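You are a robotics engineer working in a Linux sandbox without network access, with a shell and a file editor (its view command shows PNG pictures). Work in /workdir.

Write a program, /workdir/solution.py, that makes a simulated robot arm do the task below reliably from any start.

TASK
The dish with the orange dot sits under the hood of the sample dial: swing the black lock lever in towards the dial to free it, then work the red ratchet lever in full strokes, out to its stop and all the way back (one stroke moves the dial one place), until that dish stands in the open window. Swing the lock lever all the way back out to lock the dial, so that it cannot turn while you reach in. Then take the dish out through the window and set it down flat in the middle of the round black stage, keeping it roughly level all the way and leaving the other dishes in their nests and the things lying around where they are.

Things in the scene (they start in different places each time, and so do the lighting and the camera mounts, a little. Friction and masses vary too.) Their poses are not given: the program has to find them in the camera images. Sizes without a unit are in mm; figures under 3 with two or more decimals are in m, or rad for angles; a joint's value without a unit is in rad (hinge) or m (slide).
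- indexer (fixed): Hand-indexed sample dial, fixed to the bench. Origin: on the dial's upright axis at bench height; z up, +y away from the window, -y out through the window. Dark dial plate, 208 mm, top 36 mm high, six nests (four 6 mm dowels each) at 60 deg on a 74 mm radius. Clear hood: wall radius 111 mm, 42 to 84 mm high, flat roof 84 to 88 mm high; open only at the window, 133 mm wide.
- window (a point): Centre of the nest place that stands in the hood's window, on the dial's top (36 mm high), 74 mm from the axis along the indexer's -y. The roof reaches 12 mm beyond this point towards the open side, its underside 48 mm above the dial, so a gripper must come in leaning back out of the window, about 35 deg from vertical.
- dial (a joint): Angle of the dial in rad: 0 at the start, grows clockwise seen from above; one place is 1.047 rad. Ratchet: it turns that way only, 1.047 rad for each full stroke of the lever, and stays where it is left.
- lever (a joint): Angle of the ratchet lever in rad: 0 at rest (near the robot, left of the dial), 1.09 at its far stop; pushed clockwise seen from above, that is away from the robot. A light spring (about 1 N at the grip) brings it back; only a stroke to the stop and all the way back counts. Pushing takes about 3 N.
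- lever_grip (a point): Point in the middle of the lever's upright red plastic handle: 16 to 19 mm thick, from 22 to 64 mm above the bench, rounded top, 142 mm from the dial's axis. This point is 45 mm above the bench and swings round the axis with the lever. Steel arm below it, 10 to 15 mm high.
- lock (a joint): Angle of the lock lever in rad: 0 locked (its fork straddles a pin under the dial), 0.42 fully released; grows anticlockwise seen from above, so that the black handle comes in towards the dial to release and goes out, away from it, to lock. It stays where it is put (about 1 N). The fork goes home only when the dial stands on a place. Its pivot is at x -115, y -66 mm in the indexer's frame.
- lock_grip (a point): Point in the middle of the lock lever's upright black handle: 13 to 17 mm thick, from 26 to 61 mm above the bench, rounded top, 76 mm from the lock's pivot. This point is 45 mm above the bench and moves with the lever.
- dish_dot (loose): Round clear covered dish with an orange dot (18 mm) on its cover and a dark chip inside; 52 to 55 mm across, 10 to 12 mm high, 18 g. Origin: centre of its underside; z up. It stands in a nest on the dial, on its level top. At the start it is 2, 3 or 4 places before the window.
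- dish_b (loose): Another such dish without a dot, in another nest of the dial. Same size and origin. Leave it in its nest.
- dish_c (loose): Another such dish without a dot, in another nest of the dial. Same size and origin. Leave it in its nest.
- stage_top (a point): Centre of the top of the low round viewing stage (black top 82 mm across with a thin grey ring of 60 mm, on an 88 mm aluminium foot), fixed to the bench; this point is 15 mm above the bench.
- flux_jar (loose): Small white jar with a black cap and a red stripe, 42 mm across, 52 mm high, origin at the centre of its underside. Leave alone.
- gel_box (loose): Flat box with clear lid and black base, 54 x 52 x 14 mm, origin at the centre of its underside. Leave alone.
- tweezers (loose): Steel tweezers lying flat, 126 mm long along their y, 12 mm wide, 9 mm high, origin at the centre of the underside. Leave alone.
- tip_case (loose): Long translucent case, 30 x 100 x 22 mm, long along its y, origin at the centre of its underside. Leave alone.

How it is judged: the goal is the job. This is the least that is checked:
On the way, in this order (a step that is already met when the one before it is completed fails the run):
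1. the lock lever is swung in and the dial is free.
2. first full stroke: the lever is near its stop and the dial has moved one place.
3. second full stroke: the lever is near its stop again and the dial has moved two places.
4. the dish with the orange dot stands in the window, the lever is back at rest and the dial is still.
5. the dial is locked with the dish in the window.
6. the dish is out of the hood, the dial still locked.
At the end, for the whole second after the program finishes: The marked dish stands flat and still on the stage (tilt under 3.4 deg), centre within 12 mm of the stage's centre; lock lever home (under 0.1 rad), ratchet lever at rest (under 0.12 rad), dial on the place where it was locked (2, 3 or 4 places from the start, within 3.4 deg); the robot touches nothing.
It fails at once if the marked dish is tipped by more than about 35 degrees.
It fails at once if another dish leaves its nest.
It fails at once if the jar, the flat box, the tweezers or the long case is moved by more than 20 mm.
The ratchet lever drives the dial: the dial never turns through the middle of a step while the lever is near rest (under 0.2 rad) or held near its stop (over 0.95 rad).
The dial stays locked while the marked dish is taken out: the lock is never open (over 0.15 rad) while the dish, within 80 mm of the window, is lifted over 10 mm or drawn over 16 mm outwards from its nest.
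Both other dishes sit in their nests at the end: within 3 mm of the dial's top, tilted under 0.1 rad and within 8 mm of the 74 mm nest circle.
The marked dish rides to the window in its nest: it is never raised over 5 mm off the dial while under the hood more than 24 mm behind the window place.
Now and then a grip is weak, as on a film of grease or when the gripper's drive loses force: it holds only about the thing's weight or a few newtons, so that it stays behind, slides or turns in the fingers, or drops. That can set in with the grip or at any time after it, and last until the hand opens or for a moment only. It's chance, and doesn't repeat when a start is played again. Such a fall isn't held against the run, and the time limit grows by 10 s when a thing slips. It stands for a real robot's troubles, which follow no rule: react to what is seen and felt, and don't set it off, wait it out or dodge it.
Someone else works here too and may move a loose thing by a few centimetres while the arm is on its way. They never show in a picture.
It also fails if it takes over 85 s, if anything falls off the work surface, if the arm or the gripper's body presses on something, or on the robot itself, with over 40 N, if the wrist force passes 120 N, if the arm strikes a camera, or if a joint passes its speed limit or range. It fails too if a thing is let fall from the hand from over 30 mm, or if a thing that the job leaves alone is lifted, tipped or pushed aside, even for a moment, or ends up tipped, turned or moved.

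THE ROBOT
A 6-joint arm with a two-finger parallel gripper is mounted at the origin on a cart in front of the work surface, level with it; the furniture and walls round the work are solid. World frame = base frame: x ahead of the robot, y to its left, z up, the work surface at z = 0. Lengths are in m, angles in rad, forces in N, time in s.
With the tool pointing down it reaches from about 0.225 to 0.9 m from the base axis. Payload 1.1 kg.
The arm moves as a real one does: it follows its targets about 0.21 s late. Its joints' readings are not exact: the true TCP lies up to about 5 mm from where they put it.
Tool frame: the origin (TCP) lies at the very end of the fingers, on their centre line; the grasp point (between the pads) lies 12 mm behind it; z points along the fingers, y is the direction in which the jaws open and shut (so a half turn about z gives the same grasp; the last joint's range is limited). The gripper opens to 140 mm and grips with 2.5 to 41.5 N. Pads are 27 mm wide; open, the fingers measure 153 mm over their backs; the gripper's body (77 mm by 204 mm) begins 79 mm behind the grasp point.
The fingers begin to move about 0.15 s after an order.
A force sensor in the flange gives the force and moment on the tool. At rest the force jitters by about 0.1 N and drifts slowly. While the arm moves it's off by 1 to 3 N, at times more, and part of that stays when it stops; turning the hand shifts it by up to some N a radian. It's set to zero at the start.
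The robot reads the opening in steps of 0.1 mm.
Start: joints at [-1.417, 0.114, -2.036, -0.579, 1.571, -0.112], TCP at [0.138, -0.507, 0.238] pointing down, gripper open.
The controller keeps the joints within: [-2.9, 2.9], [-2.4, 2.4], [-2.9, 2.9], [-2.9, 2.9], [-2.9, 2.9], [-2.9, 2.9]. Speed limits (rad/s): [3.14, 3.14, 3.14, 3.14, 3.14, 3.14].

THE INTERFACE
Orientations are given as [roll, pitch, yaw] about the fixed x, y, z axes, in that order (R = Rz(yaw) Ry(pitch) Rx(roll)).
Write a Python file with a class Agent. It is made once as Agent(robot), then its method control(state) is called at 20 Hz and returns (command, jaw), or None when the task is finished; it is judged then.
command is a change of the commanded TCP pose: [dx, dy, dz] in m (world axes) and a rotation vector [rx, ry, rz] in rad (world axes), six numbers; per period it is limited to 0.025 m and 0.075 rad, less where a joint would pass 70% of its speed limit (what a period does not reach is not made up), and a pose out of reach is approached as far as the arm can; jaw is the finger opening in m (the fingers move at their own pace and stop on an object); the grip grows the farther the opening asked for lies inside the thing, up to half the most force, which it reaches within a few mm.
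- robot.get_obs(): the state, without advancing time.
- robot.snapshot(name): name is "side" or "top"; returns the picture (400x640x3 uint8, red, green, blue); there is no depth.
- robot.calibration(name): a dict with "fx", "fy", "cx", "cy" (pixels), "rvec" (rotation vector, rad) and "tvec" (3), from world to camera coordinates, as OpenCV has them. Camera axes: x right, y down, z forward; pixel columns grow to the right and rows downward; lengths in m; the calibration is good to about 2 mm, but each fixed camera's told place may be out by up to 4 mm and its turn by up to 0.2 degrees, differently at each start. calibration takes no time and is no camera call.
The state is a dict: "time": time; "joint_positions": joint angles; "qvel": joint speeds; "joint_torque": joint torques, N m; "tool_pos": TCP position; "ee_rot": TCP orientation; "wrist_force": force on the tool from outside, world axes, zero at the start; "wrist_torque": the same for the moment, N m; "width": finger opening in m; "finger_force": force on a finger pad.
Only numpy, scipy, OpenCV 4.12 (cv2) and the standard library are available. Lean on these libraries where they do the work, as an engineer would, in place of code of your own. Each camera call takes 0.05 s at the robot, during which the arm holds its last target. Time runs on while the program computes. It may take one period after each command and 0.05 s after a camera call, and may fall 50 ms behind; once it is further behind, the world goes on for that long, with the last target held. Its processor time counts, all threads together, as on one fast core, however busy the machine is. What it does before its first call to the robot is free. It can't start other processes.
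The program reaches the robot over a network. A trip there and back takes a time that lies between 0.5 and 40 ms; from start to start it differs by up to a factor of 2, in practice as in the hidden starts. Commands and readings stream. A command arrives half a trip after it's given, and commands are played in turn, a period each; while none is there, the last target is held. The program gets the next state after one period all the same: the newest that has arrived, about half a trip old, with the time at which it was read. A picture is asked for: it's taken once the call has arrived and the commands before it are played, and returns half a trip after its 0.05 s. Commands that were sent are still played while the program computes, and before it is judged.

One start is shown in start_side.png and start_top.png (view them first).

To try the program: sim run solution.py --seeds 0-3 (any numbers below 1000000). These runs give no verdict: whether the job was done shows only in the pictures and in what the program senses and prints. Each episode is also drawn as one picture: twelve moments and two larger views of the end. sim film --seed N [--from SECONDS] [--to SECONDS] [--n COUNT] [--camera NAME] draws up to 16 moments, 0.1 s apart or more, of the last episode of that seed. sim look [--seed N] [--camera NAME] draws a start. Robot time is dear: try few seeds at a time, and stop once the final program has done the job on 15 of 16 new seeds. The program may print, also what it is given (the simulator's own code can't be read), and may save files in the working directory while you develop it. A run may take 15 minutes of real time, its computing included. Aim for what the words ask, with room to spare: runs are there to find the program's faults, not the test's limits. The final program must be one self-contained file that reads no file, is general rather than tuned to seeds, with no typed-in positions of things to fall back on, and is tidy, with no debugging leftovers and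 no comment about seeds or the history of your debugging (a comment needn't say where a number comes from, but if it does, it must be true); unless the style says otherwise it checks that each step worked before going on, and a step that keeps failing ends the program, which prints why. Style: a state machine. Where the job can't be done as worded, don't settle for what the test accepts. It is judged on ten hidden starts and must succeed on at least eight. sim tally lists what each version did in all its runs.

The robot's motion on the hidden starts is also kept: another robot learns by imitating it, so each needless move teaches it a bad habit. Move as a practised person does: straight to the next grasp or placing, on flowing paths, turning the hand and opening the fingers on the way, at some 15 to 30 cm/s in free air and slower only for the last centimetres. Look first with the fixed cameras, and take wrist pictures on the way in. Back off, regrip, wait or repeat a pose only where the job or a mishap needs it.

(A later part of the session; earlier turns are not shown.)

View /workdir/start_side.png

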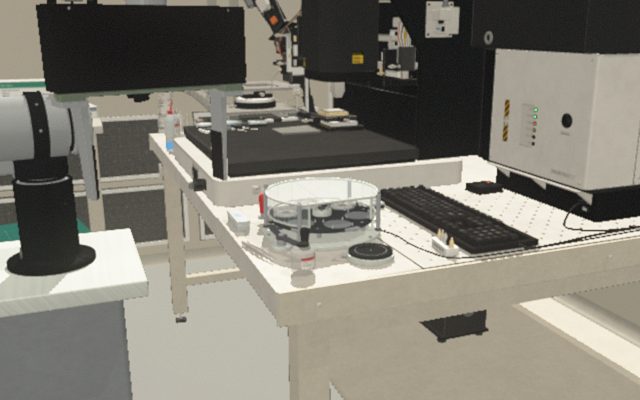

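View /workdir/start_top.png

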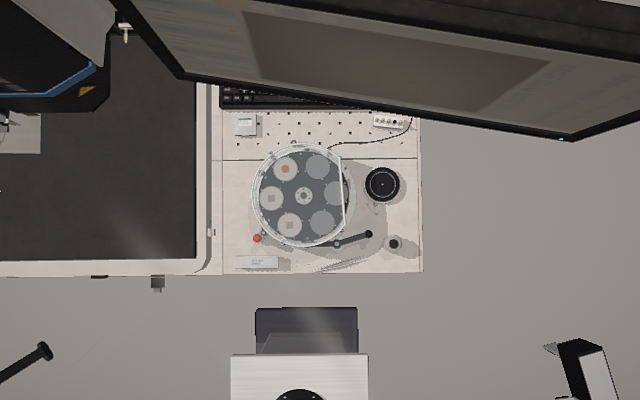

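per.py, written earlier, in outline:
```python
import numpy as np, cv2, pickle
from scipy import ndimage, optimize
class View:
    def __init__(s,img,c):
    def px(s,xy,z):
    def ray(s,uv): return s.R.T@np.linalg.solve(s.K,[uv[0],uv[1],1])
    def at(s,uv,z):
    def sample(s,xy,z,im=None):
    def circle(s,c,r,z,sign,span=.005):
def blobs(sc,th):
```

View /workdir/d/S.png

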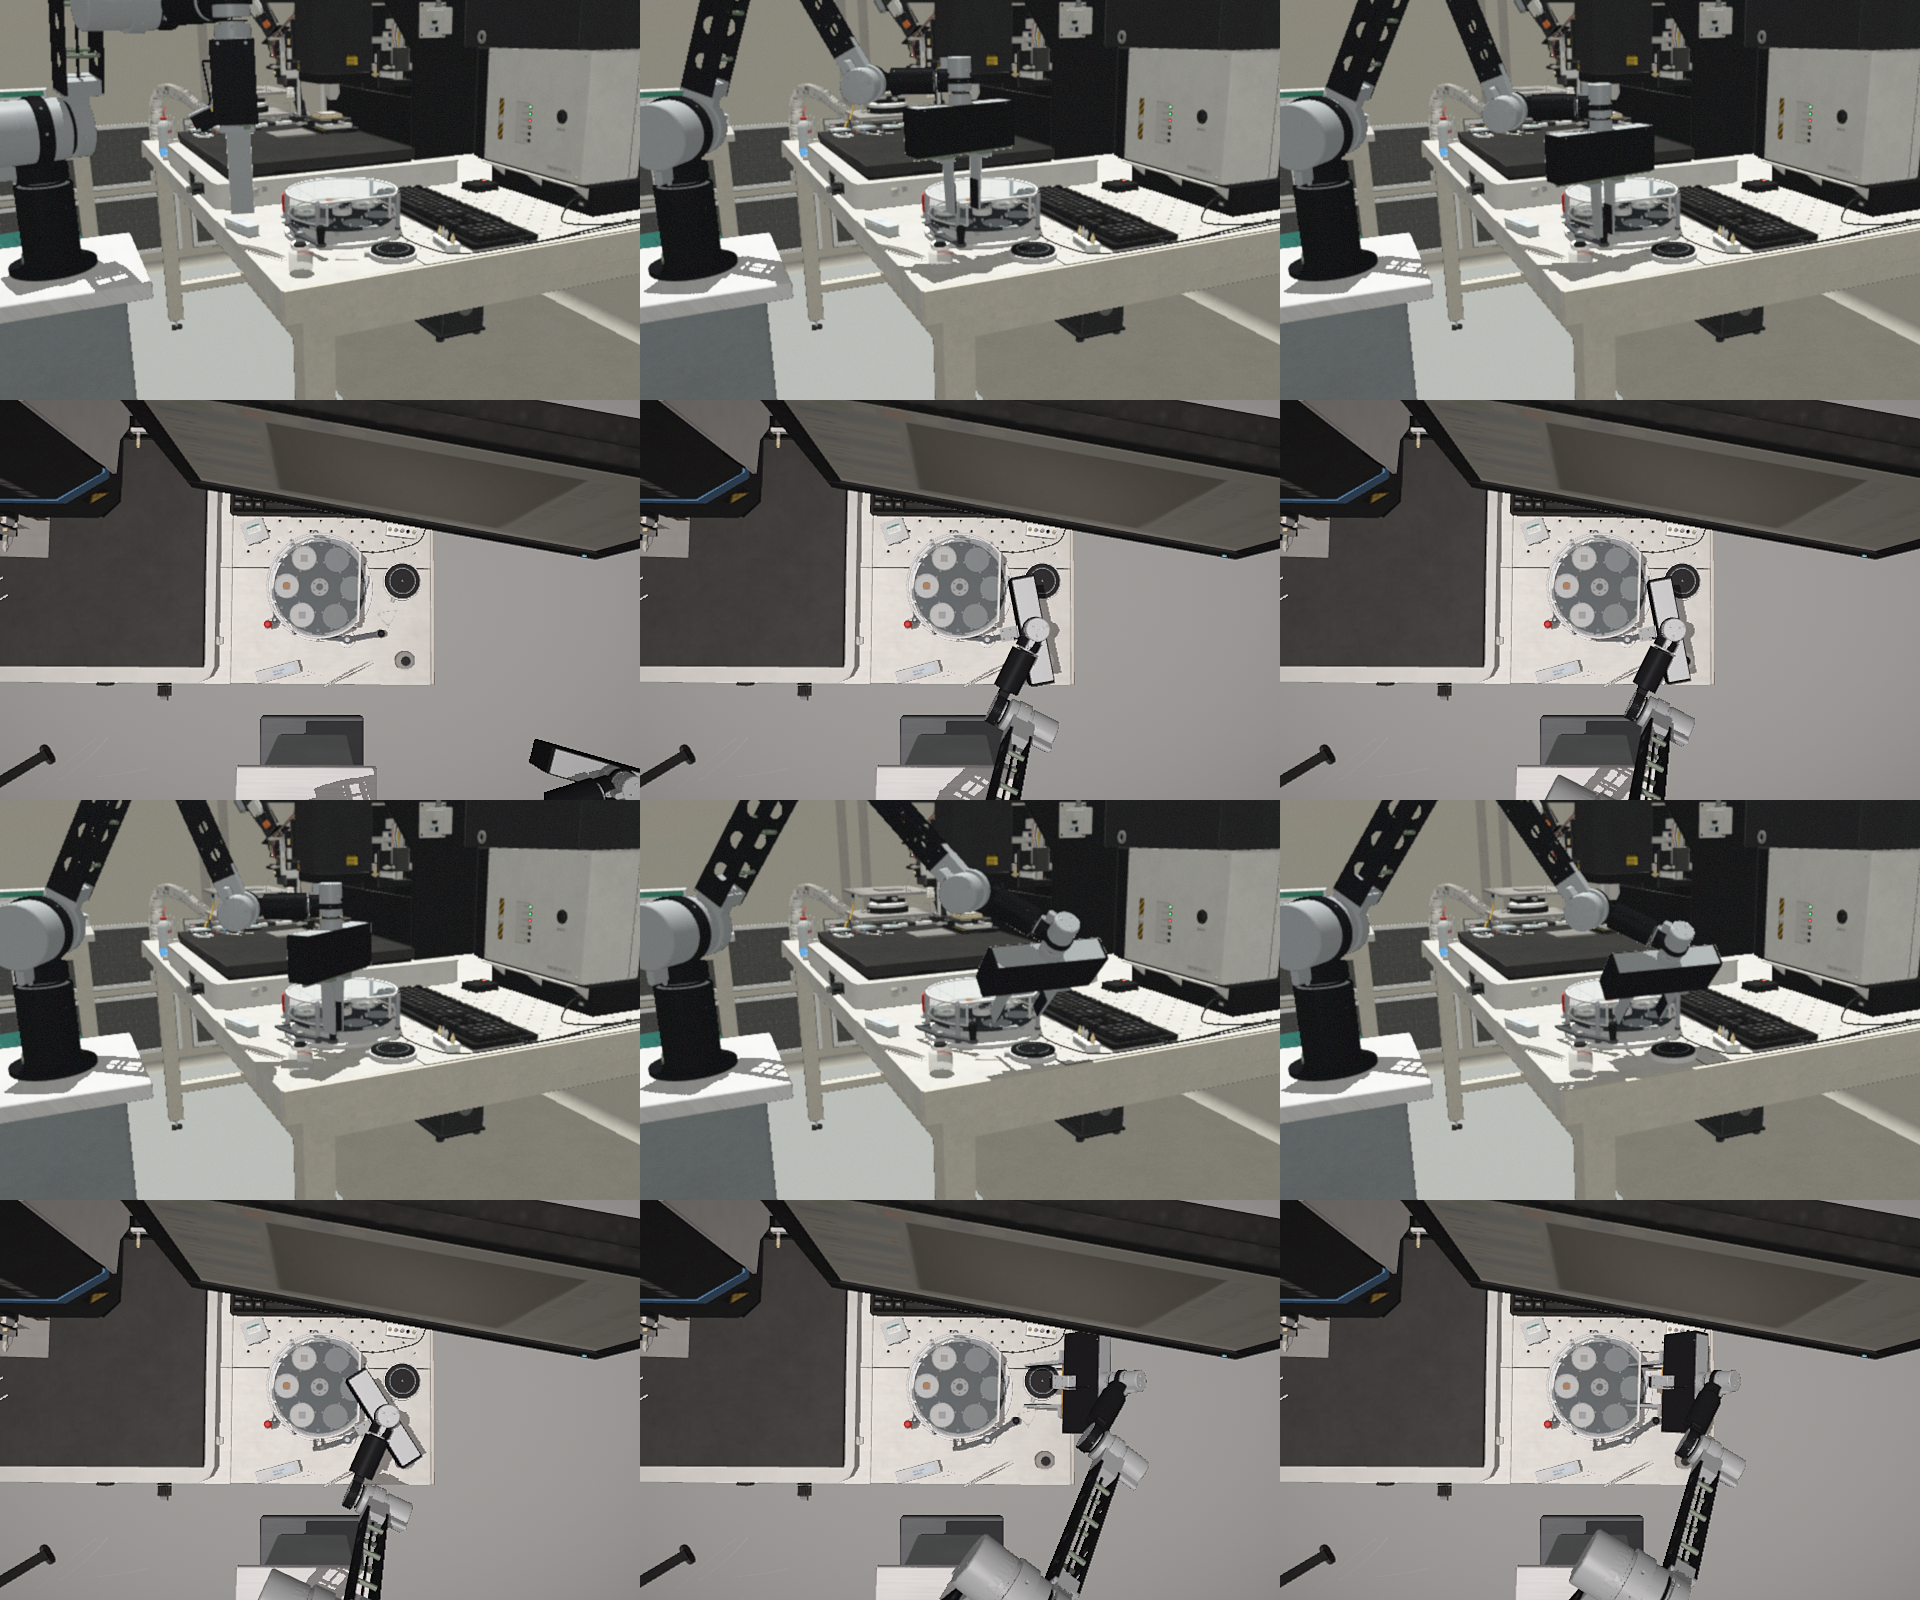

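```bash
cd /workdir; cat > an2.py <<'E'
from per import *
from scipy.spatial.transform import Rotation as Ro
L,P=pickle.load(open('d/probe.pkl','rb'))
def crop(k,c,x,y,w,h,f):
    v=View(*P[k][0][c]);s=P[k][1];R=Ro.from_euler('xyz',s['ee_rot']).as_matrix()
    im=cv2.resize(P[k][0][c][0][y:y+h,x:x+w,::-1],None,fx=f,fy=f,interpolation=cv2.INTER_CUBIC)
    for a in(-.0135,.0135):
      for b in(-1,1):
        for z in(0,-.03,-.06,-.091):
            p=s['tool_pos']+R@[a,b*s['width']/2,z];uv=(v.px(p[:2],p[2])-[x,y]+.5)*f
            cv2.circle(im,tuple(int(t) for t in uv),2,(0,255,0),-1)
    return im
cv2.imwrite('d/S.png',np.vstack([np.hstack([crop('broad','side',130,0,225,225,4),crop('over','top',320,160,150,150,6)]),np.hstack([crop('lean','top',370,110,150,150,6),crop('roof','top',320,135,100,100,9)])]))
E
python3 an2.py
```

View /workdir/d/S.png

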